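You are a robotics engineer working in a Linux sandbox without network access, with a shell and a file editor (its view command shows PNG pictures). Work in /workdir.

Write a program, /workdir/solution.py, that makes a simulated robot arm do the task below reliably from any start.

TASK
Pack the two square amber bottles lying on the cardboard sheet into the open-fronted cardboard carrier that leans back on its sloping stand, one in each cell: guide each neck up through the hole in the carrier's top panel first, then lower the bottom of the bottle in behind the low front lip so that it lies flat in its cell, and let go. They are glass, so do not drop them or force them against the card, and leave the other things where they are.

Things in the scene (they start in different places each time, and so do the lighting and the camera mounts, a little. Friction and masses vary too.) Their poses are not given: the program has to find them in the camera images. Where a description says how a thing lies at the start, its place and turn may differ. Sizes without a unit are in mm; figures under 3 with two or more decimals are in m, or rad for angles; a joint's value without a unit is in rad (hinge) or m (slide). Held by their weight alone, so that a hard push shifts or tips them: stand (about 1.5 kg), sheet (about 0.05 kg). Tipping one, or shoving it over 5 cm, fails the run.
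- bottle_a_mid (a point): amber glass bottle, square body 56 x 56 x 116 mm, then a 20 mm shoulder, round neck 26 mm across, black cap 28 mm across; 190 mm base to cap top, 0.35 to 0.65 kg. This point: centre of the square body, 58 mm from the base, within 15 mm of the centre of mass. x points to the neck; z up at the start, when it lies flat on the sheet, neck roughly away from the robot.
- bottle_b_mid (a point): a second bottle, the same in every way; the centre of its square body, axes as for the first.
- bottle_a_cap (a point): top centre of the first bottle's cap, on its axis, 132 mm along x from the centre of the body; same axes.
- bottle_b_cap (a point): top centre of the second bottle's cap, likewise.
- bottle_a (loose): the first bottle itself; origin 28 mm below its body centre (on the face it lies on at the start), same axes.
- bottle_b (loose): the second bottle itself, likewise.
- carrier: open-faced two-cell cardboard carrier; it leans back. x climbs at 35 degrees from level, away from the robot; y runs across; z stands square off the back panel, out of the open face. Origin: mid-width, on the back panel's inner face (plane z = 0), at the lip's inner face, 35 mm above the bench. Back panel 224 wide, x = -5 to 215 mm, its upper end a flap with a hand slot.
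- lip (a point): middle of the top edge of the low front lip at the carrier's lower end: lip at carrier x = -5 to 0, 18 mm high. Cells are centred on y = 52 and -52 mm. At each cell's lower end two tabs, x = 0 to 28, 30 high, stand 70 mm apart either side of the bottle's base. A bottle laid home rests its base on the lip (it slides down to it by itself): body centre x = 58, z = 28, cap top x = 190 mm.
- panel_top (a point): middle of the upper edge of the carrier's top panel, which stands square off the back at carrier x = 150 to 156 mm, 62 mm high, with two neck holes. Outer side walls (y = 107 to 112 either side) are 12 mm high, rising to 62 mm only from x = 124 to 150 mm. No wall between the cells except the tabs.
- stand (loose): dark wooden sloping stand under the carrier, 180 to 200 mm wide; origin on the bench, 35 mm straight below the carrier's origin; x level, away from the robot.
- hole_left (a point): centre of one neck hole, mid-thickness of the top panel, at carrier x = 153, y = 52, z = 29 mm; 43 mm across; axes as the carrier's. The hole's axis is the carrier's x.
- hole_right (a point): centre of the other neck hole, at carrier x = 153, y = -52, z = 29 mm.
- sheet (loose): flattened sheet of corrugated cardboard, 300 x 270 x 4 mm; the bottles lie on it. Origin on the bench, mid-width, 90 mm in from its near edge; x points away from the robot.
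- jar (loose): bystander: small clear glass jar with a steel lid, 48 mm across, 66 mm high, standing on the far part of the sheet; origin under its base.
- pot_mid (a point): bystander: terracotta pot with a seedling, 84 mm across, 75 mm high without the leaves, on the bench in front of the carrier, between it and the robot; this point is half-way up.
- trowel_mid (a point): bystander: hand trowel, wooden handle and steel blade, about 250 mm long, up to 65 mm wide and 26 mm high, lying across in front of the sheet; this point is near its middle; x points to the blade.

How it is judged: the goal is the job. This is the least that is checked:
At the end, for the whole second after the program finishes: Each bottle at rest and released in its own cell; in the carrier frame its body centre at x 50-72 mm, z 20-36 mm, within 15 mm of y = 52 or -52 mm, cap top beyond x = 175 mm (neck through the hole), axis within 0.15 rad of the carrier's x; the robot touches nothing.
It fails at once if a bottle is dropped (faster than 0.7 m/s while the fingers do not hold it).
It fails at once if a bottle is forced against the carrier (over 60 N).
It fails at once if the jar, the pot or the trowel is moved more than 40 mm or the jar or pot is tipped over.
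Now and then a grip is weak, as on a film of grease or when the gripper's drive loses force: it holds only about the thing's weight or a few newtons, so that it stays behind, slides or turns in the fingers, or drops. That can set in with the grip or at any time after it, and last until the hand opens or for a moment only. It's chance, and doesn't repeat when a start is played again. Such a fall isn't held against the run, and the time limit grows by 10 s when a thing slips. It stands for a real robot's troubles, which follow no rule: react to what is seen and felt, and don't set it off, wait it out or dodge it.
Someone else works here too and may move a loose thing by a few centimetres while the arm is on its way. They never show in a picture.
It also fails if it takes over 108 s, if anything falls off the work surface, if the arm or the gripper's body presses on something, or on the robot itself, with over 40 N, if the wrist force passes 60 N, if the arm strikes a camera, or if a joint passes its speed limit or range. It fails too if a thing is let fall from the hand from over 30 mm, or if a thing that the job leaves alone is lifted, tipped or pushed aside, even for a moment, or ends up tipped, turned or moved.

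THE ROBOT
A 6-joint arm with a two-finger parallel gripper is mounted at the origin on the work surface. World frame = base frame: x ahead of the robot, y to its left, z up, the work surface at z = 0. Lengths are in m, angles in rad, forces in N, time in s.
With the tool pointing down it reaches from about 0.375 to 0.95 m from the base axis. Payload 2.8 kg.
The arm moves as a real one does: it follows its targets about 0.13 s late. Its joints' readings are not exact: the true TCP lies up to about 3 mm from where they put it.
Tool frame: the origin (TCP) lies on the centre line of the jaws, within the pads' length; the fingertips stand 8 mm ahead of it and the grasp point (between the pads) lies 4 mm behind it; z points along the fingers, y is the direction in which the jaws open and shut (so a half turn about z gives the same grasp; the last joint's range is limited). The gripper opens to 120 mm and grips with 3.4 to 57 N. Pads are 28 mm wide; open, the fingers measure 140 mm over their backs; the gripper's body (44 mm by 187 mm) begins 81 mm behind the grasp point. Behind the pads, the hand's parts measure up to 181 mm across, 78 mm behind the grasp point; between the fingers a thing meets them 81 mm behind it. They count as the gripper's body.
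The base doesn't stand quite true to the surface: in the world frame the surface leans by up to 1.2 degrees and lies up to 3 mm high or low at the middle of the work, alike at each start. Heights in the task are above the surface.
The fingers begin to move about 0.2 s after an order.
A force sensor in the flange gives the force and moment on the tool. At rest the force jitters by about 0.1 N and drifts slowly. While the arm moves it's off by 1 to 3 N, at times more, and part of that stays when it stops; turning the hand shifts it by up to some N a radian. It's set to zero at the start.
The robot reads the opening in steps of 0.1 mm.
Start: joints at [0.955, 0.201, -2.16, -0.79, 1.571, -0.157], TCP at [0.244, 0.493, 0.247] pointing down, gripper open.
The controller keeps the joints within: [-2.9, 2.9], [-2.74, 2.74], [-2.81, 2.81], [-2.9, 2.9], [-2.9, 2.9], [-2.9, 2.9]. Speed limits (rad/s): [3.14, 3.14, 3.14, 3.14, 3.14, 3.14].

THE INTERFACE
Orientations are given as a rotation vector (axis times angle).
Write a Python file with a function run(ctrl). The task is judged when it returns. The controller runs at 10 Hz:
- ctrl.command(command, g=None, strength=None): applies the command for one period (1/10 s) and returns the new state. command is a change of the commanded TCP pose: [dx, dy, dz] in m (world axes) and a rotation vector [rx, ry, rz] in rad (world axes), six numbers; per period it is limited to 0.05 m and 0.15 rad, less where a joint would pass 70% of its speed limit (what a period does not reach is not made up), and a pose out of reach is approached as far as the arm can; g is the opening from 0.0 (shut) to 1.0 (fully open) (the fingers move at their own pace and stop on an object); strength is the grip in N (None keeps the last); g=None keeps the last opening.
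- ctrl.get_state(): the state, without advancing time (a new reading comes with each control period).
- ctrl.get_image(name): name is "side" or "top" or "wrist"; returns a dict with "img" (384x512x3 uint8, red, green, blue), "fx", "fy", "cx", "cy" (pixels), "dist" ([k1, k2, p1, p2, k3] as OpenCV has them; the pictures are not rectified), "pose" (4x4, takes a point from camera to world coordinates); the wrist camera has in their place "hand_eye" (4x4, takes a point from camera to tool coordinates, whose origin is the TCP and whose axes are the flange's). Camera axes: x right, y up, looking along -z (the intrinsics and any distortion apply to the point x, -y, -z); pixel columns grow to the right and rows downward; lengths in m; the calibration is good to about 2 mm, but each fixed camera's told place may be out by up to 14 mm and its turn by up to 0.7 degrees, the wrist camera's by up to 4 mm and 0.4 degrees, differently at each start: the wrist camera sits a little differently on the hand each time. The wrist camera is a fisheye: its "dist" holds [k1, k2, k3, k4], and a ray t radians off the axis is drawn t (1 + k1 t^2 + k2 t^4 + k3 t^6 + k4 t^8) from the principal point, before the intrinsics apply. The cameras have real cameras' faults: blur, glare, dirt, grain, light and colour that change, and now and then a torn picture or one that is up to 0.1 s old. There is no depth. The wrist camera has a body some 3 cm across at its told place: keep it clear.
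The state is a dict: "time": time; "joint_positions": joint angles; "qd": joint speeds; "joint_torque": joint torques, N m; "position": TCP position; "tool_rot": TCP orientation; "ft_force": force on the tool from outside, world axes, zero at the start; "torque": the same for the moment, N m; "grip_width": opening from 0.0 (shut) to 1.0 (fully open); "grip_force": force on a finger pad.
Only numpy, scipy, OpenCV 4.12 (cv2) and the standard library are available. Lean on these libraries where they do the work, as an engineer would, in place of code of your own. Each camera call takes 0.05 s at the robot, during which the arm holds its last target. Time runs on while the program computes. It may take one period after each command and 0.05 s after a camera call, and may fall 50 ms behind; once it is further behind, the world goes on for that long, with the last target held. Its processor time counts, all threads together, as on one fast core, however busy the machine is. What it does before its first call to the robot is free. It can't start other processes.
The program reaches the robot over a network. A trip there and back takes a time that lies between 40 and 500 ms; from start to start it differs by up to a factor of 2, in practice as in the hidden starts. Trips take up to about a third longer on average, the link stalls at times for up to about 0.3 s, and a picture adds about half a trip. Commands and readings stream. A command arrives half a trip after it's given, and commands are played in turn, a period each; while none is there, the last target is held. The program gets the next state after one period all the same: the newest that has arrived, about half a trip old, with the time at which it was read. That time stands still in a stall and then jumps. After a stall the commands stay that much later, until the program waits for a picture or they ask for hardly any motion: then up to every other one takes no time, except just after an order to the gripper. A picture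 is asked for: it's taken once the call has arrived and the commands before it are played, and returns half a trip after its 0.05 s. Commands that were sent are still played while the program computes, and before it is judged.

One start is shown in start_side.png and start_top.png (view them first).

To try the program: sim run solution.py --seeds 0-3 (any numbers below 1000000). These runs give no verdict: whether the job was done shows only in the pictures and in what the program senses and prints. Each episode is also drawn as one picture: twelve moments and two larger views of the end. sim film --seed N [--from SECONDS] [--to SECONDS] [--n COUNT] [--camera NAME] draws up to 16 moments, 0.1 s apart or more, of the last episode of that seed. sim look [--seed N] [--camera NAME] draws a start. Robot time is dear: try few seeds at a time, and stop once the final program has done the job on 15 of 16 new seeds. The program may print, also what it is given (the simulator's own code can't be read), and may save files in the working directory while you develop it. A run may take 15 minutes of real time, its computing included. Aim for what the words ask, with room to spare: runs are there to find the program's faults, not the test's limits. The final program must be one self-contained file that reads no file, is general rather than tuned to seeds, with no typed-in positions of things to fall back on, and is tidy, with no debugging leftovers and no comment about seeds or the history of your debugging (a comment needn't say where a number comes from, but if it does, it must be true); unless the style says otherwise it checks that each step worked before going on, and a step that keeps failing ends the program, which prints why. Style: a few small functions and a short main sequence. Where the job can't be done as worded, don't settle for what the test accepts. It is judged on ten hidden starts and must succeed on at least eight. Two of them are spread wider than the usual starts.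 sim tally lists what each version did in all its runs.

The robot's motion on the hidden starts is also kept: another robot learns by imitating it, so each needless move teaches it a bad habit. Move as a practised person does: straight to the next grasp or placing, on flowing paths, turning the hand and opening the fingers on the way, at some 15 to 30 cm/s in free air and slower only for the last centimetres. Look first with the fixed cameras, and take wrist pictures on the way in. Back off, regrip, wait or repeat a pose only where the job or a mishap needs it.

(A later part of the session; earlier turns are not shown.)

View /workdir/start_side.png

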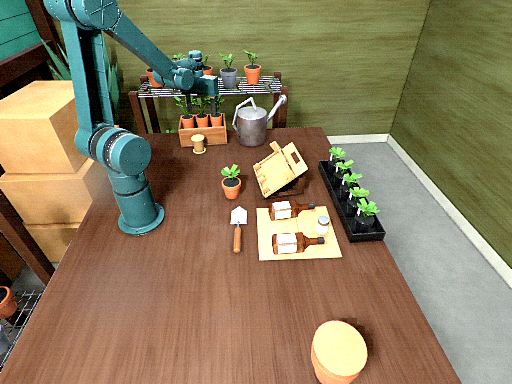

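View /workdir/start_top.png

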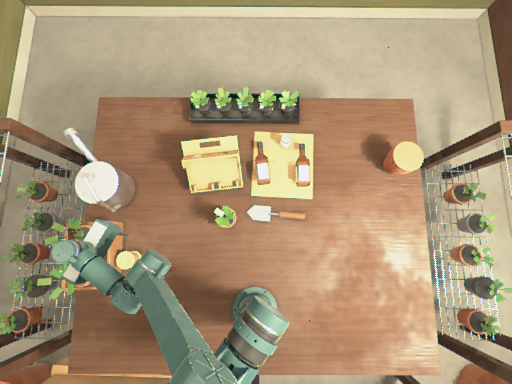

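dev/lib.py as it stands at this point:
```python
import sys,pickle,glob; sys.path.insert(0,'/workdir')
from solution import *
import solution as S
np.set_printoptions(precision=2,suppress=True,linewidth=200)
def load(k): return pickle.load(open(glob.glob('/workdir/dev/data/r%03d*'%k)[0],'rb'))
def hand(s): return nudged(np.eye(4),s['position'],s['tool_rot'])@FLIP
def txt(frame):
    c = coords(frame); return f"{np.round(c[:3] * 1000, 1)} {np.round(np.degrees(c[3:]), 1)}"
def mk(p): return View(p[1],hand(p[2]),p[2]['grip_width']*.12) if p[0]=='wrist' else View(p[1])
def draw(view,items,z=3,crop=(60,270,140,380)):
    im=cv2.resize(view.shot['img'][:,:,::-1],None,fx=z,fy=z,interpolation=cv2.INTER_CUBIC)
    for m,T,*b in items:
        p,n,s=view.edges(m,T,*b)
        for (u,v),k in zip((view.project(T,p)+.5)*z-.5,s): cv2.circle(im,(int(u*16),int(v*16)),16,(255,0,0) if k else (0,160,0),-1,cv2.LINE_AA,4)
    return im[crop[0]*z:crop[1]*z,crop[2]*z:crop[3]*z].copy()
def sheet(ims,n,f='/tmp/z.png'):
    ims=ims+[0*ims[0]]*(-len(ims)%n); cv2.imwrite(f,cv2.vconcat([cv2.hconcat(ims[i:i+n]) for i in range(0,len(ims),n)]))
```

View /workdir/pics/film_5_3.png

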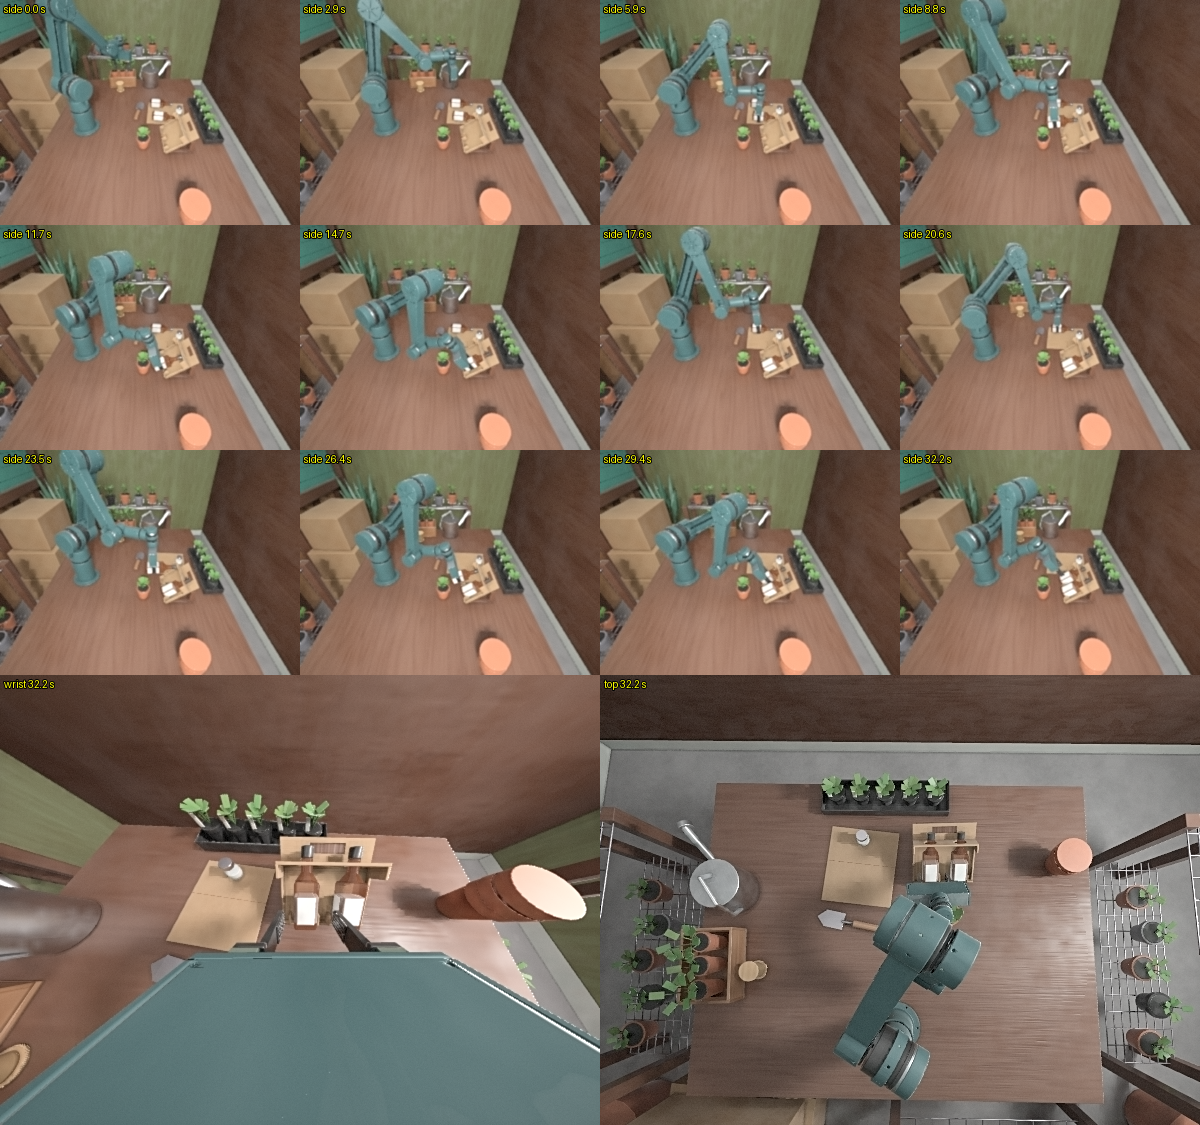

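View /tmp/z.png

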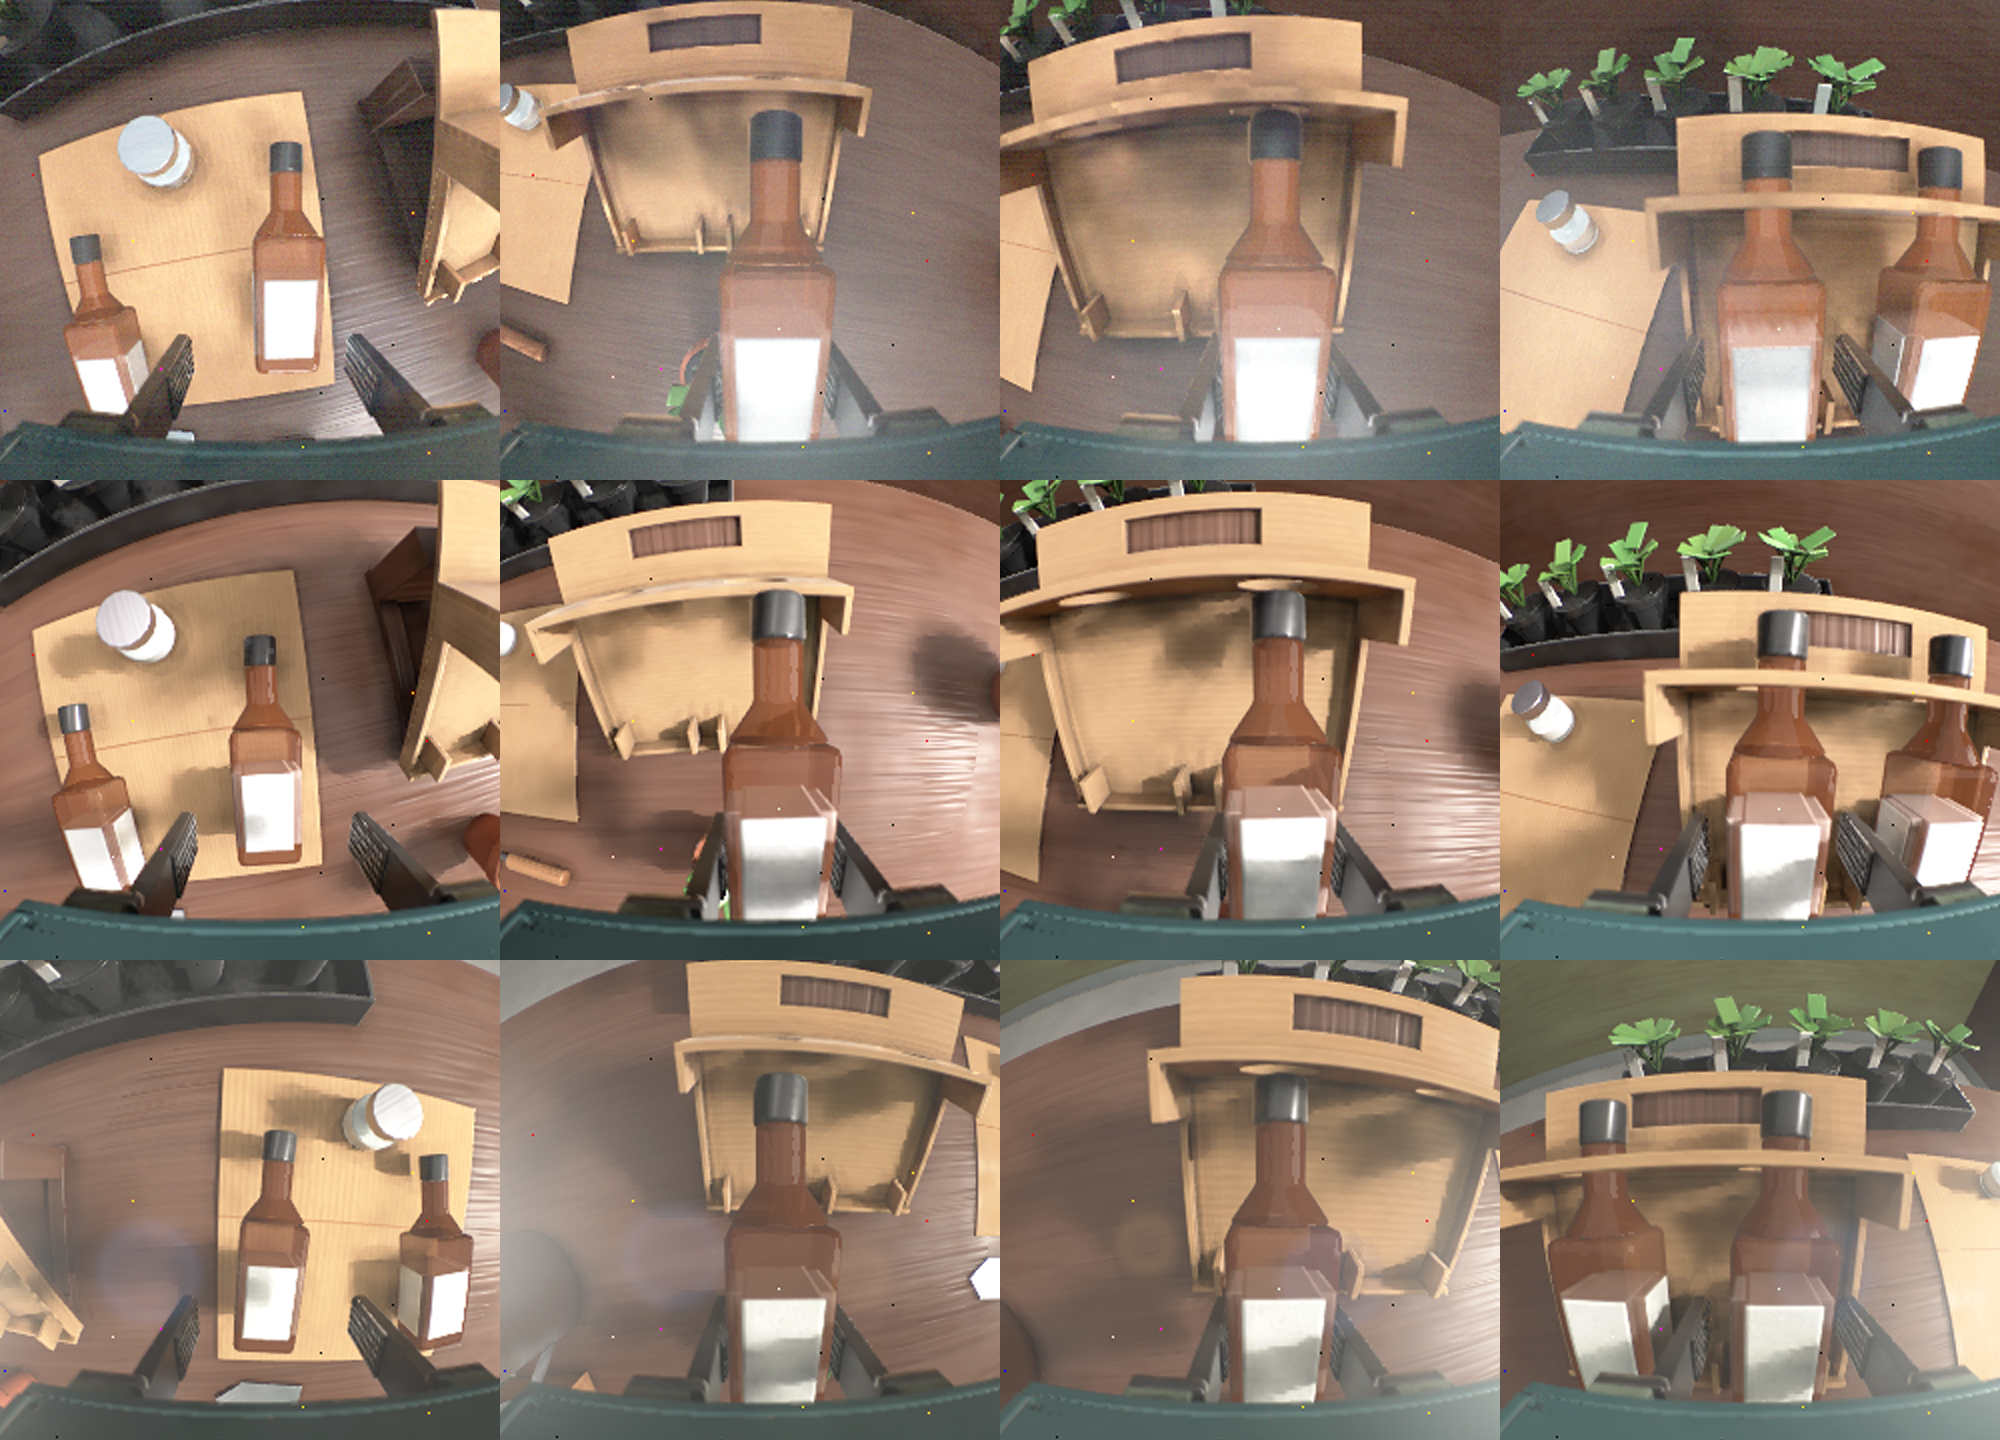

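```bash
cd /workdir/dev; cat > t7.py <<'E'
from lib import *
data=[]
for k in range(3):
    log,pics=load(k)
    for i in (2,3,4,6,7,8):
        v=mk(pics[i])
        if i in(2,6): sc,T=track(v,bottle_edges,nudged(v.hand,-.08*Z))
        else: sc,T=refine(v,bottle_edges,v.hand@pose(.004*Z),[.01,.004,.005,.01,.05,.02])
        data.append((v,T))
def total():
    return np.mean([refine(v,bottle_edges,T,[.01,.01,.01,.01,.03,.03])[0] for v,T in data])
print(total())
for rep in range(2):
  for key,vals in dict(lw=np.arange(19,25.1,1),l1=np.arange(22,31,1),l0=np.arange(-48,-39,1),cap0=np.arange(107,114,1),corner=np.arange(24,28.1,.5),sh=np.arange(22,33,1.5),rn=np.arange(12,14.1,.5),rc=np.arange(13,15.1,.5),top=np.arange(130,135.),base=np.arange(-60,-54.)).items():
    old=DIM[key]; r=[]
    for x in vals: DIM[key]=x; r.append(total())
    DIM[key]=vals[np.argmax(r)] if key not in('rn','rc','top','base') else old
    if rep: print(key,vals,np.round(np.array(r)*100,1))
  data=[(v,refine(v,bottle_edges,T,[.01,.01,.01,.01,.03,.03])[1]) for v,T in data]
print(DIM)
for v,T in data: print(txt(inv(v.hand)@T),txt(T))
sheet([draw(v,[(bottle_edges,T)],5,(80,265,230,320)) for v,T in [data[i] for i in (0,1,6,8,12,13,14,15)]],4)
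E
OMP_NUM_THREADS=1 python3 t7.py
cat > t8.py <<'E'
from lib import *
for k in range(3):
    log,pics=load(k)
    T=forward(START_JOINTS); tg=[]
    for c,g,s in log: T=nudged(T,c[:3],c[3:]); tg.append(T)
    tg=np.array(tg); cap=np.array([carry(t,CAP*X) for t in tg])
    print([round(p[2]['time'],1) for p in pics])
    print('at looks',[np.round(1000*(carry(hand(p[2]),CAP*X)-cap[p[3]-1]),1) for p in pics[2:]])
    for a,b in ((3,5),(7,9))[:2 if k==0 else 1]:
        i0,i1=pics[a][3],pics[b][3]; f0=log[i0][2]['ft_force']
        for i in range(i0,i1):
            s=log[i][2]; h=hand(s); c=carry(h,CAP*X)
            print(round(s['time'],2),(log[i][0][:3]*1000).round(1),(h[:3,:3].T@(c-(cap[i-2]*.5+cap[i-3]*.5))*1000).round(1),(h[:3,:3].T@(s['ft_force']-f0)).round(1),round(s['grip_width']*120,1),round(s['grip_force'],1))
        print()
E
python3 t8.py | head -190
```

View /tmp/z.png

```text
0.5268906335671638
lw [19. 20. 21. 22. 23. 24. 25.] [65.3 68.2 67.9 64.9 62.6 61.1 61.4]
l1 [22 23 24 25 26 27 28 29 30] [67.9 68.2 67.8 67.  65.1 62.8 61.1 60.2 59.2]
l0 [-48 -47 -46 -45 -44 -43 -42 -41 -40] [66.7 67.1 67.6 68.2 67.9 68.  67.9 67.5 67. ]
cap0 [107 108 109 110 111 112 113] [68.2 66.8 64.6 63.5 63.3 63.2 63.1]
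corner [24.  24.5 25.  25.5 26.  26.5 27.  27.5 28. ] [59.2 59.5 59.7 59.9 61.3 64.3 66.2 67.5 68.2]
sh [22.  23.5 25.  26.5 28.  29.5 31.  32.5] [65.2 66.1 67.3 68.2 68.  67.  65.7 64.9]
rn [12.  12.5 13.  13.5 14. ] [64.6 66.6 68.2 68.6 67.9]
rc [13.  13.5 14.  14.5 15. ] [69.4 69.2 68.2 66.2 64.2]
top [130. 131. 132. 133. 134.] [65.4 67.3 68.2 67.7 65.7]
base [-60. -59. -58. -57. -56. -55.] [68.1 68.2 68.2 67.9 67.6 67.2]
{'corner': np.float64(28.0), 'l0': np.int64(-45), 'l1': np.int64(23), 'lw': np.float64(20.0), 'cap0': np.int64(107), 'sh': np.float64(26.5), 'base': -58.0, 'top': 132.0, 'rn': 13.0, 'rc': 14.0}
[ 13.9 -15.9 -84.9] [ 1.1  0.3 -0.5] [558.5  75.3  27.9] [-12.7   0.4  -0.5]
[3.7 1.9 4.5] [0.  0.  0.1] [ 495.4 -223.6  180.8] [10.1  4.5  1. ]
[4.1 2.  6.9] [-0.1 -1.6  0.3] [ 544.9 -215.1   98. ] [ 8.  18.3  2.3]
[ 21.5   0.9 -80.8] [-9.5  0.5 -0.2] [539.5 255.9  31.4] [-9.5  0.5 -0.3]
[4.  1.8 5.2] [ 0.1 -0.5  0.1] [ 477.1 -120.   184.5] [10.1  3.8  1.2]
[4.3 1.8 5.2] [ 0.1 -0.4  0.1] [ 525.8 -112.6  100.7] [ 8.1 19.4  2.2]
[  2.6   1.3 -81.5] [ 3.1 -1.6 -0.2] [545.9  64.7  31.4] [-10.6  -1.5  -0.2]
[ 4.1 -1.   5.2] [ 1.  -0.5  0.2] [ 490.  -233.2  183.2] [-0.4  5.3 -0.2]
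[ 4.2 -0.8  5.1] [ 0.8 -0.1  0.4] [ 523.2 -230.    97.4] [ 2.4 19.8  1.3]
[  9.5  19.2 -77.2] [-8.6 -1.7 -0.4] [545.5 232.7  35. ] [-8.7 -1.7 -0.3]
[ 4.  -1.4  3.2] [1.1 1.5 0.2] [ 487.9 -142.4  180.5] [-2.7  5.3  2.4]
[ 3.6 -1.3  3.5] [0.9 0.7 0.4] [ 519.8 -128.2   99. ] [ 3.  20.2  1.6]
[ -8.9  -0.6 -86.4] [-4.  -0.9 -0.5] [563.3 -93.8  26.1] [-8.6 -0.8 -0.5]
[ 2.8 -1.8  3.9] [ 0.6 -0.5 -0.1] [483.2 272.6 188.2] [-9.1  3.6  0.5]
[ 2.9 -1.5  3.4] [0.4 0.1 0.3] [534.  265.9 103.1] [-8.5 20.   0.6]
[ -5.3  -3.8 -88.3] [-0.6 -1.1  0.1] [ 549.1 -266.    23.8] [ 4.  -1.1  0.1]
[ 3.1 -1.9  3.2] [ 0.7 -0.4  0.1] [467.1 168.5 185.8] [-9.3  3.9  0.9]
[ 3.1 -1.6  2.5] [0.4 0.1 0.3] [518.8 162.3 100.5] [-8.4 19.5  1. ]
[0.2, 0.4, 4.3, 9.4, 11.6, 15.0, 18.4, 23.5, 25.7, 29.2]
at looks [array([0.6, 0.1, 1. ]), array([-0.1,  0.5, -0. ]), array([ 0.8, -0.6,  0.6]), array([0.7, 0.1, 2.7]), array([ 0. , -1. ,  0.2]), array([-0.2,  0.4,  0.1]), array([ 1.1, -0.7,  0.6]), array([0.7, 0.1, 3.3])]
9.61 [ 0.7  0.1 -1.1] [ 0. -0.  0.] [0. 0. 0.] 55.9 44.8
9.71 [ 2.1  0.3 -3.3] [ 0.1 -0.1  0. ] [0.1 0.1 0. ] 55.9 44.8
9.81 [ 4.2  0.7 -6.6] [ 0.3 -0.2  0.3] [-0.7 -0.4  0.6] 55.9 44.8
9.91 [ 5.5  0.9 -8.7] [ 0.2 -0.3  0.7] [-0.9 -0.2 -0.1] 55.9 44.8
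10.01 [ 5.8  1.  -9.3] [-0.2 -1.1  1.4] [ 0.4 -0.4  0.5] 55.9 44.8
10.11 [ 5.1  0.9 -8.4] [-1.1 -2.1  1.6] [-0.3 -0.5  0.8] 55.9 44.8
10.21 [ 4.4  0.9 -7.6] [-1.8 -3.1  1.5] [-0.2 -1.7 -0.1] 55.9 44.8
10.31 [ 3.9  0.9 -7. ] [-2.1 -3.6  1.2] [ 0.6 -1.  -0.5] 55.9 44.8
10.41 [ 3.8  0.9 -6.9] [-0.7 -4.1  1.6] [-0.5 -1.2 -0.6] 55.9 44.8
10.51 [ 3.8  0.9 -6.9] [ 1.7 -4.3  2.5] [-0.1 -1.3 -1.2] 55.9 44.8
10.61 [ 3.8  0.9 -6.9] [ 4.  -3.9  3.1] [-0.3 -0.8 -0.4] 55.9 44.8
10.71 [ 3.3  0.8 -6.1] [ 2.5 -3.8  1.4] [-3.7 -1.4  0.4] 55.9 44.8
10.81 [ 2.5  0.6 -4.6] [ 2.6 -3.6  1.1] [-3.5 -0.1 -1.3] 55.9 44.8
10.91 [ 1.3  0.3 -2.3] [ 2.7 -3.4  0.8] [-2.4 -0.4 -0.6] 55.9 44.8
11.01 [ 0.4  0.1 -0.8] [ 2.5 -2.6  0.7] [-1.  -0.9 -0.7] 55.9 44.8
11.11 [0. 0. 0.] [ 1.4 -2.  -0.5] [-2.1 -0.5 -1.5] 55.9 44.8
11.21 [0. 0. 0.] [ 1.6 -1.8 -0.2] [-1.5 -1.2 -0.3] 55.9 44.8
11.31 [0. 0. 0.] [ 2.2 -2.   0.6] [-1.7 -1.1 -0.9] 55.9 44.8
11.79 [0.3 0.1 0.1] [ 0.3 -0.4  0.1] [-1.3 -1.2 -1.4] 55.9 44.8
11.89 [0.9 0.3 0.2] [ 0.2 -0.3  0.1] [-1.1 -1.4 -1.3] 55.9 44.8
11.99 [2.  0.6 0.4] [ 0.1 -0.4  0.1] [-1.  -1.7 -1.2] 55.9 44.8
12.1 [2.9 0.7 0.5] [-0.6 -0.7  0.2] [-1.2 -1.4 -1.4] 55.9 44.8
12.19 [3.5 0.8 0.5] [-2.1 -1.3  0.4] [-1.1 -1.3 -1.1] 55.9 44.8
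12.29 [3.7 0.7 0.5] [-3.6 -1.3  0.3] [-1.5 -0.8 -0.1] 55.9 44.8
12.39 [3.9 0.7 0.5] [-2.6 -1.3  0.1] [-1.2 -1.4 -0.9] 55.9 44.8
12.49 [4.2 0.7 0.8] [-2.5 -1.  -0.7] [-1.8 -0.2 -0.2] 55.9 44.8
12.59 [4.7 0.8 1.1] [-1.7 -0.7 -0.4] [-0.9  0.5 -0.8] 55.9 44.8
12.69 [5.2 0.9 1.5] [-1.4 -0.5 -0.5] [-2.  -0.4 -0.4] 55.9 44.8
12.79 [5.4 0.9 1.7] [-1.2 -0.3 -0.4] [-2.4 -0.9 -0.8] 55.9 44.8
12.89 [5.5 0.9 1.7] [-0.9 -0.3 -0.1] [-1.1 -0.8 -1.7] 55.9 44.8
12.99 [5.4 0.9 1.6] [-0.3 -0.4  0.8] [-1.4 -2.1 -0.9] 55.9 44.8
13.09 [4.7 0.8 1. ] [ 0.6 -0.7  2. ] [-1.5  0.6 -1.3] 55.9 44.8
13.19 [ 3.4  0.6 -0.2] [ 0.3 -0.5  1.5] [-2.5 -0.4 -0.5] 55.9 44.8
13.29 [ 1.9  0.4 -1.6] [ 0.  -0.3  0.9] [-0.8 -0.2 -0.8] 55.9 44.8
13.39 [ 0.9  0.2 -2.5] [-1.6  0.2 -1.6] [-2.  -0.4 -1.5] 55.9 44.8
13.49 [ 0.4  0.1 -2.9] [-0.5  0.7 -1. ] [-2.  -1.2  0.3] 55.9 44.8
13.59 [ 0.4  0.1 -2.9] [ 0.8  2.5 -1.7] [-2.3 -4.1 -0.8] 55.9 44.7
13.69 [ 0.4  0.1 -2.6] [ 1.7  3.1 -2. ] [-1.8 -2.3 -0.9] 55.9 44.7
13.79 [ 0.3  0.1 -1.9] [ 1.6  3.1 -2.4] [-1.5 -2.8 -1.3] 55.9 44.7
13.89 [ 0.1  0.  -1. ] [ 0.9  3.  -2.9] [-3.  -3.2 -0.4] 55.9 44.7
13.99 [ 0.   0.  -0.3] [ 0.6  2.9 -3.2] [-1.2 -3.2 -0.6] 55.9 44.7
14.09 [0. 0. 0.] [ 0.3  2.8 -3.2] [-2.1 -2.2 -0.4] 55.9 44.7
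14.19 [0. 0. 0.] [ 0.3  2.4 -2.2] [-1.5 -1.3 -0.7] 55.9 44.8
14.29 [0. 0. 0.] [ 0.4  1.9 -1.3] [-2.4  0.2 -0.6] 55.9 44.8
14.39 [0. 0. 0.] [ 0.6  0.9 -0.4] [-2.9 -0.8 -0.7] 55.9 44.8
14.49 [0. 0. 0.] [ 0.4  0.4 -0.2] [-3.  -0.2 -1. ] 55.9 44.8
14.59 [0. 0. 0.] [2.5 0.2 1.8] [ 0.6 -0.1  2.5] 63.8 0.0
14.69 [0. 0. 0.] [1.9 0.3 1.6] [-0.3 -0.4  2.3] 80.9 0.0

23.75 [ 0.7  0.1 -1.1] [0. 0. 0.] [0. 0. 0.] 55.9 44.7
23.86 [ 2.   0.2 -3.3] [ 0.1 -0.1  0. ] [-0.1 -0.1  0. ] 55.9 44.7
23.95 [ 4.   0.5 -6.6] [ 0.2 -0.2  0.4] [ 0.1  0.2 -0.1] 55.9 44.7
24.06 [ 5.2  0.6 -8.6] [ 0.5 -0.2  1.1] [-0.9 -0.5 -0.6] 55.9 44.7
24.16 [ 5.5  0.7 -9.1] [ 0.8 -0.6  1.9] [-0.7  0.1  2. ] 55.9 44.7
24.26 [ 4.8  0.8 -8.2] [ 0.6 -1.   2.2] [-0.5 -0.6  1.6] 55.9 44.7
24.36 [ 4.2  0.8 -7.4] [ 0.7 -1.4  2.3] [-1.1 -0.7 -0.6] 55.9 44.7
24.46 [ 3.8  0.9 -6.9] [ 1.4 -1.7  2.3] [-0.5 -1.1 -0.1] 55.9 44.7
24.56 [ 3.7  0.9 -6.8] [ 3.5 -2.2  3. ] [-1.1  0.3  0.1] 55.9 44.7
24.66 [ 3.7  0.9 -6.8] [ 4.6 -3.1  3.3] [-1.2  0.2 -0.3] 55.9 44.7
24.76 [ 3.7  0.9 -6.8] [ 4.4 -3.1  2.5] [-0.1  0.3 -1.1] 55.9 44.7
24.86 [ 3.3  0.8 -6. ] [ 3.4 -3.5  1.3] [-3.8 -1.5  1.1] 55.9 44.7
24.96 [ 2.5  0.6 -4.5] [ 3.  -3.5  0.6] [-3.6 -0.8 -1.7] 55.9 44.7
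25.06 [ 1.2  0.3 -2.3] [ 2.9 -2.9  0.5] [-2.1 -0.5 -0.6] 55.9 44.7
25.16 [ 0.4  0.1 -0.8] [ 1.6 -1.9 -0.4] [-0.9 -0.3 -0. ] 55.9 44.7
25.26 [0. 0. 0.] [-0.1 -1.2 -1.7] [-1.4 -0.2 -0.7] 55.9 44.7
25.36 [0. 0. 0.] [-0.3 -0.8 -1.5] [-1.7 -0.1 -1.2] 55.9 44.7
25.46 [0. 0. 0.] [ 0.5 -0.8 -0.4] [-1.7 -0.8 -0.3] 55.9 44.7
25.92 [ 0.3  0.1 -0. ] [ 1.1 -0.8  0.3] [-1.3 -0.2 -1. ] 55.9 44.7
26.02 [ 0.9  0.2 -0.1] [ 1.1 -0.8  0.3] [-1.2 -0.4 -0.9] 55.9 44.7
26.12 [ 1.9  0.5 -0.1] [ 1.  -0.9  0.3] [-1.3 -0.7 -1. ] 55.9 44.7
26.22 [ 2.7  0.6 -0. ] [ 0.4 -1.1  0.6] [-1.3 -0.3 -1. ] 55.9 44.7
26.31 [3.3 0.7 0.2] [-1.  -1.6  1.1] [-1.1 -0.8 -0.9] 55.9 44.7
26.42 [3.6 0.7 0.3] [-2.5 -1.8  0.6] [-2.8 -1.  -0.8] 55.9 44.7
26.52 [3.7 0.7 0.4] [-1.4 -1.7  0.8] [-1.2 -1.2 -0.9] 55.9 44.7
26.62 [3.9 0.7 0.5] [-1.3 -1.   0.1] [-1.4 -0.4 -0.6] 55.9 44.7
26.72 [4.2 0.7 0.8] [-1.6 -0.8 -0.5] [-2.4 -0.2 -0.3] 55.9 44.7
26.82 [4.8 0.8 1.2] [-1.4 -1.1 -0.5] [-2.2 -1.3  0.1] 55.9 44.7
26.91 [5.2 0.9 1.5] [-1.5 -0.6 -0.4] [-2.2 -0.6 -0.2] 55.9 44.7
27.02 [5.4 0.9 1.7] [-1.  -0.5 -0.2] [-1.7 -0.2 -0.2] 55.9 44.7
27.12 [5.4 0.9 1.7] [-0.2 -0.5  0.9] [-2.2 -1.   0.2] 55.9 44.7
27.22 [5.2 0.9 1.5] [ 0.8 -0.6  2.2] [-1.1 -1.   0.2] 55.9 44.7
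27.32 [4.5 0.8 0.9] [-0.4 -0.4  0.7] [-2.1 -0.8 -0.3] 55.9 44.7
27.42 [ 3.2  0.6 -0.3] [-0.9 -0.2  0.4] [-1.6 -0.3 -0.4] 55.9 44.7
27.52 [ 1.7  0.3 -1.7] [-0.2 -0.3  1.1] [-1.1 -0.6  1.1] 55.9 44.7
27.62 [ 0.8  0.2 -2.5] [-1.8  0.  -1.7] [-1.9 -0.6 -0.6] 55.9 44.7
27.71 [ 0.4  0.1 -2.8] [-0.8  0.5 -1.1] [-0.8 -0.6  0.6] 55.9 44.7
27.82 [ 0.4  0.1 -2.8] [ 0.2  2.5 -1.9] [-2.2 -2.6  0.1] 55.9 44.7
27.91 [ 0.4  0.1 -2.5] [ 0.8  2.8 -2.2] [-2.1 -3.2 -0. ] 55.9 44.7
28.01 [ 0.3  0.1 -1.9] [ 0.9  2.7 -2.6] [-0.9 -4.3  0.9] 55.9 44.7
28.12 [ 0.1  0.  -0.9] [ 0.5  2.5 -2.9] [-1.6 -3.1  0.2] 55.9 44.7
28.22 [ 0.   0.  -0.3] [ 0.2  2.4 -3.2] [-1.8 -3.  -0.4] 55.9 44.7
28.32 [0. 0. 0.] [-0.3  2.3 -3.3] [-2.1 -4.  -0.2] 55.9 44.7
28.42 [0. 0. 0.] [-0.2  2.  -2.3] [-2.7 -3.8  0.1] 55.9 44.7
28.52 [0. 0. 0.] [-0.   1.7 -1.5] [-2.3 -2.3 -0.4] 55.9 44.7
28.62 [0. 0. 0.] [ 0.6  1.5 -0.5] [-2.4 -0.7 -0.7] 55.9 44.7
28.71 [0. 0. 0.] [ 0.6  0.9 -0.2] [-3.1 -0.6 -1.1] 55.9 44.7
28.82 [0. 0. 0.] [2.4 0.9 1.8] [2.  0.9 4.6] 60.6 0.0
28.92 [0. 0. 0.] [2.3 0.5 2. ] [0.2 0.2 3.1] 79.6 0.0

[0.2, 0.5, 4.4, 9.5, 11.8, 15.3, 18.7, 23.9, 26.2, 29.6]
at looks [array([0.9, 0. , 1.2]), array([ 0. ,  0.5, -0.1]), array([ 0.3, -0.4,  0.2]), array([ 0.7, -0. ,  2.7]), array([-0.1, -0.7,  0.2]), array([0.2, 0.3, 0.2]), array([-0., -0., -0.]), array([0.7, 0.1, 2.7])]
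9.72 [ 0.2  0.1 -1.2] [ 0.1  0.  -0. ] [0. 0. 0.] 56.0 44.7
9.84 [ 0.6  0.2 -3.7] [ 0.1 -0.1  0. ] [ 0.   0.1 -0.1] 56.0 44.7
9.94 [ 1.1  0.4 -7.4] [ 0.3 -0.3  0.6] [0.1 0.  0.8] 56.0 44.7
10.03 [ 1.7  0.5 -9.5] [ 0.8 -0.9  2.2] [-0.3  1.  -0.1] 56.0 44.7
10.14 [ 2.3  0.5 -9.8] [ 2.2 -2.   4.7] [-0.6 -0.   0.9] 56.0 44.7
10.24 [ 2.9  0.4 -8.3] [ 3.3 -3.5  7. ] [ 0.9 -1.7  0.3] 56.0 44.7
10.34 [ 3.4  0.3 -7.2] [ 3.1 -3.7  7.2] [-0.7 -0.9  0.1] 56.0 44.7
10.44 [ 3.6  0.3 -6.6] [ 2.4 -3.4  6. ] [-1.8 -0.6 -0. ] 56.0 44.7
10.54 [ 3.7  0.2 -6.6] [ 2.1 -3.1  4.8] [0.5 0.1 0.6] 56.0 44.7
10.64 [ 3.7  0.2 -6.6] [ 2. -3.  4.] [-0.6 -0.3 -0.6] 56.0 44.7
10.73 [ 3.7  0.2 -6.6] [ 1.5 -2.9  3.7] [ 0.4 -0.3 -0.9] 56.0 44.7
10.84 [ 3.3  0.2 -5.8] [ 2.1 -3.   3.8] [-0.1  0.2  0.2] 56.0 44.7
10.93 [ 2.4  0.2 -4.4] [ 2.  -2.9  3.8] [ 0.2 -0.3  0.9] 56.0 44.7
11.04 [ 1.2  0.1 -2.2] [ 1.9 -2.6  2.9] [-0.3 -0.7  0.9] 56.0 44.7
11.13 [ 0.4  0.  -0.7] [ 0.9 -1.8  1.8] [ 0.4 -0.3 -0.1] 56.0 44.7
11.23 [0. 0. 0.] [-0.4 -0.9 -0.1] [-0.3 -0.6  0.4] 56.0 44.7
11.34 [0. 0. 0.] [-1.  -0.4 -1.4] [ 0.1 -0.  -0.4] 56.0 44.7
11.44 [0. 0. 0.] [-0.4 -0.3 -0.8] [-0.6  0.  -0.3] 56.0 44.7
11.97 [ 0.3 -0.1  0.1] [ 0.4 -0.4  0.1] [-0.5 -0.1 -0.2] 56.0 44.7
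12.07 [ 0.9 -0.2  0.2] [ 0.4 -0.4  0.1] [-0.5 -0.3 -0.2] 56.0 44.7
12.18 [ 1.9 -0.4  0.4] [ 0.3 -0.4  0.2] [-0.1  0.   0. ] 56.0 44.7
12.28 [ 2.7 -0.4  0.5] [-0.3 -0.2  0.3] [-0.3 -0.1 -0.2] 56.0 44.7
12.37 [ 3.4 -0.2  0.5] [-1.4 -0.1  0.6] [-1.2 -0.1 -0.1] 56.0 44.7
12.47 [ 3.6 -0.   0.4] [-1.9 -1.2  0.3] [-0.9 -0.4 -0.1] 56.0 44.7
12.57 [3.8 0.1 0.4] [-3.4 -2.2 -0.4] [ 0.3  0.4 -0.5] 56.0 44.7
12.67 [4.  0.1 0.5] [-3.3 -3.   0.1] [-0.6 -0.6 -0. ] 56.0 44.7
12.77 [4.3 0.1 0.8] [-2.  -2.3  1.5] [-0.4 -0.4  0.6] 56.0 44.7
12.87 [4.9 0.1 1.2] [-1.2 -1.6  2.1] [-0.2  0.   0.3] 56.0 44.7
12.97 [5.3 0.1 1.5] [-2.5 -0.7  0.3] [ 0.4 -0.6 -1. ] 56.0 44.7
13.07 [5.5 0.1 1.7] [-3.1 -0.2 -1. ] [-0.6 -0.9  0.1] 56.0 44.7
13.16 [5.5 0.1 1.7] [-4.1 -0.1 -1.1] [-0.5 -0.  -0.3] 56.0 44.7
13.28 [5.3 0.1 1.5] [-2.7 -0.2 -0.1] [-0.8 -1.4  0.1] 56.0 44.7
13.38 [4.5 0.1 0.8] [-1.7 -0.4  1.3] [ 1.5 -0.6 -0.1] 56.0 44.7
13.47 [ 3.2  0.1 -0.4] [-1.1 -0.5  2. ] [ 0.7 -0.5  0.6] 56.0 44.7
13.57 [ 1.7  0.1 -1.7] [-1.4 -0.2  1.1] [-0.6 -0.3 -0.9] 56.0 44.7
13.68 [ 0.8  0.1 -2.5] [-2.1  0.1 -1.2] [ 0.2 -0.2  0.1] 56.0 44.7
13.78 [ 0.5  0.1 -2.8] [-1.4  0.4 -1.5] [ 0.3 -1.3  2.1] 56.0 44.7
13.88 [ 0.5  0.1 -2.8] [ 0.6  2.6 -1.9] [-0.2 -1.   0.3] 56.0 44.7
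13.97 [ 0.4  0.1 -2.5] [ 1.2  4.5 -3.1] [-0.6  0.4 -0.1] 56.0 44.7
14.07 [ 0.3  0.1 -1.9] [ 1.4  4.6 -3.2] [-0.9  0.8  1.5] 56.0 44.7
14.18 [ 0.2  0.  -0.9] [ 1.2  4.4 -3.6] [ 0.4 -0.3  0.5] 56.0 44.7
14.26 [ 0.1  0.  -0.3] [ 1.1  4.3 -3.9] [-0.7 -0.2 -0.2] 56.0 44.7
14.37 [0. 0. 0.] [ 0.3  4.2 -4. ] [ 0.4 -0.8  0.2] 56.0 44.7
14.47 [0. 0. 0.] [ 0.2  3.6 -3.1] [0.2 0.2 0.7] 56.0 44.7
14.57 [0. 0. 0.] [ 0.3  2.1 -1.6] [-0.5 -0.2  0.7] 56.0 44.7
14.68 [0. 0. 0.] [ 0.5  1.  -0.6] [-0.8  0.2  0.4] 56.0 44.7
14.77 [0. 0. 0.] [ 0.6  0.4 -0.2] [-1.1  0.3  0.5] 56.0 44.7
14.88 [0. 0. 0.] [0.7 0.  0.2] [-0.  -0.7  2.5] 57.0 0.0
14.97 [0. 0. 0.] [2.3 0.1 1.9] [ 1.9 -0.1  4.5] 76.7 0.0

[0.2, 0.4, 4.6, 9.9, 12.0, 15.4, 19.3, 24.7, 26.9, 30.2]
at looks [array([0.1, 0.1, 0.6]), array([-0.1, -1. , -0. ]), array([ 0.7, -0. ,  0.5]), array([ 0.6, -0.4,  2.5]), array([0. , 0.3, 0.1]), array([-0.1, -0.9,  0.1]), array([ 1. , -0.1,  0.5]), array([ 0.4, -0.4,  1.8])]
10.09 [ 0.7 -0.1 -1.1] [ 0.1 -0.5  0. ] [0. 0. 0.] 55.9 44.9
10.18 [ 2.1 -0.4 -3.3] [ 0.2 -0.4  0.1] [-0.3 -0.4 -0.1] 55.9 44.9
10.29 [ 4.3 -0.7 -6.5] [ 0.4 -0.1  0.3] [-0.  -0.4 -0.2] 55.9 44.9
10.39 [ 5.6 -1.  -8.5] [0.7 0.2 0.7] [-0.9  0.1  1.3] 55.9 44.9
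10.49 [ 5.9 -1.  -9.2] [0.8 1.2 1.1] [-1.1 -0.5  0.6] 55.9 44.9
10.59 [ 5.1 -0.8 -8.4] [0.3 2.3 1.1] [-0.   0.4  0.6] 55.9 44.9
10.69 [ 4.4 -0.7 -7.5] [-0.1  3.3  1.2] [0.9 1.5 0.5] 55.9 44.9
10.78 [ 4.  -0.6 -7. ] [-0.4  3.8  1.8] [-0.5  0.3  0.1] 55.9 44.9
10.89 [ 3.8 -0.6 -6.8] [1.4 4.1 1.9] [0.3 0.1 1.3] 55.9 44.9
10.99 [ 3.8 -0.6 -6.8] [3.4 3.9 2.5] [ 0.3 -0.2  0.3] 55.9 44.9
11.09 [ 3.8 -0.6 -6.8] [4.2 3.  2.1] [-2.   1.   1.7] 55.9 44.9
11.19 [ 3.4 -0.5 -6.1] [3.2 2.5 1.1] [-4.3 -0.1  2.3] 55.9 44.9
11.29 [ 2.5 -0.4 -4.6] [3.2 1.8 0.9] [-1.1  0.7  0.7] 55.9 44.9
11.38 [ 1.3 -0.2 -2.3] [2.4 0.9 1.1] [ 0.1 -1.   0.9] 55.9 44.9
11.48 [ 0.4 -0.1 -0.8] [-0.1 -0.2 -1.2] [-0.4 -0.2  0.2] 55.9 44.9
11.59 [0. 0. 0.] [-0.3 -0.3 -1.8] [-0.1  1.2 -0.5] 55.9 44.9
11.69 [0. 0. 0.] [-0.1 -0.2 -1.2] [-0.  -0.2  0.3] 55.9 44.9
11.79 [0. 0. 0.] [ 0.4 -0.1 -0.3] [0.8 0.4 0.9] 55.9 44.9
12.25 [ 0.3 -0.   0. ] [0.7 0.1 0.2] [0.4 0.4 0.3] 55.9 44.9
12.35 [ 1.  -0.   0.1] [0.8 0.1 0.3] [0.7 0.3 0.2] 55.9 44.9
12.45 [ 2.1 -0.1  0.2] [0.6 0.1 0.3] [0.4 0.3 0.2] 55.9 44.9
12.55 [ 3.  -0.3  0.3] [-0.   0.1  0.5] [0.3 0.  0.2] 55.9 44.9
12.64 [ 3.6 -0.5  0.4] [-0.8  0.5  1. ] [-0.6 -0.4  1. ] 55.9 44.9
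12.75 [ 3.8 -0.6  0.4] [0.6 2.  3.1] [0.5 1.  0.9] 55.9 44.9
12.85 [ 3.9 -0.7  0.5] [-1.   3.   1.8] [-1.2  0.8  1.4] 55.9 44.9
12.95 [ 4.2 -0.7  0.7] [-1.   2.1  1. ] [0.5 0.2 0.3] 55.9 44.9
13.04 [ 4.7 -0.8  1.1] [-1.8  1.2 -0.4] [-0.3  0.9 -0.3] 55.9 44.9
13.14 [ 5.2 -0.9  1.4] [-2.3  0.2 -1.8] [-0.6  0.3  1. ] 55.9 44.9
13.25 [ 5.5 -1.   1.7] [-1.5 -0.1 -1.5] [-0.4  1.3  1.2] 55.9 44.9
13.35 [ 5.6 -1.   1.7] [-0.9 -0.2 -0.9] [-0.6  0.2 -0.8] 55.9 44.9
13.44 [ 5.5 -1.   1.7] [-0.9 -0.2 -0.2] [-0.9  0.7  0.2] 55.9 44.9
13.55 [ 4.8 -0.8  1.1] [ 0.5 -0.   1.1] [-0.9  0.7  0.2] 55.9 44.9
13.64 [ 3.6 -0.6 -0.1] [0.8 0.1 2.1] [0.9 0.8 0.7] 55.9 44.9
13.74 [ 2.  -0.3 -1.5] [ 0.4 -0.1  1.4] [-0.6 -0.1 -0.5] 55.9 44.9
13.84 [ 0.9 -0.1 -2.5] [-1.3 -0.5 -1.4] [ 0.2 -0.3 -0.9] 55.9 44.9
```

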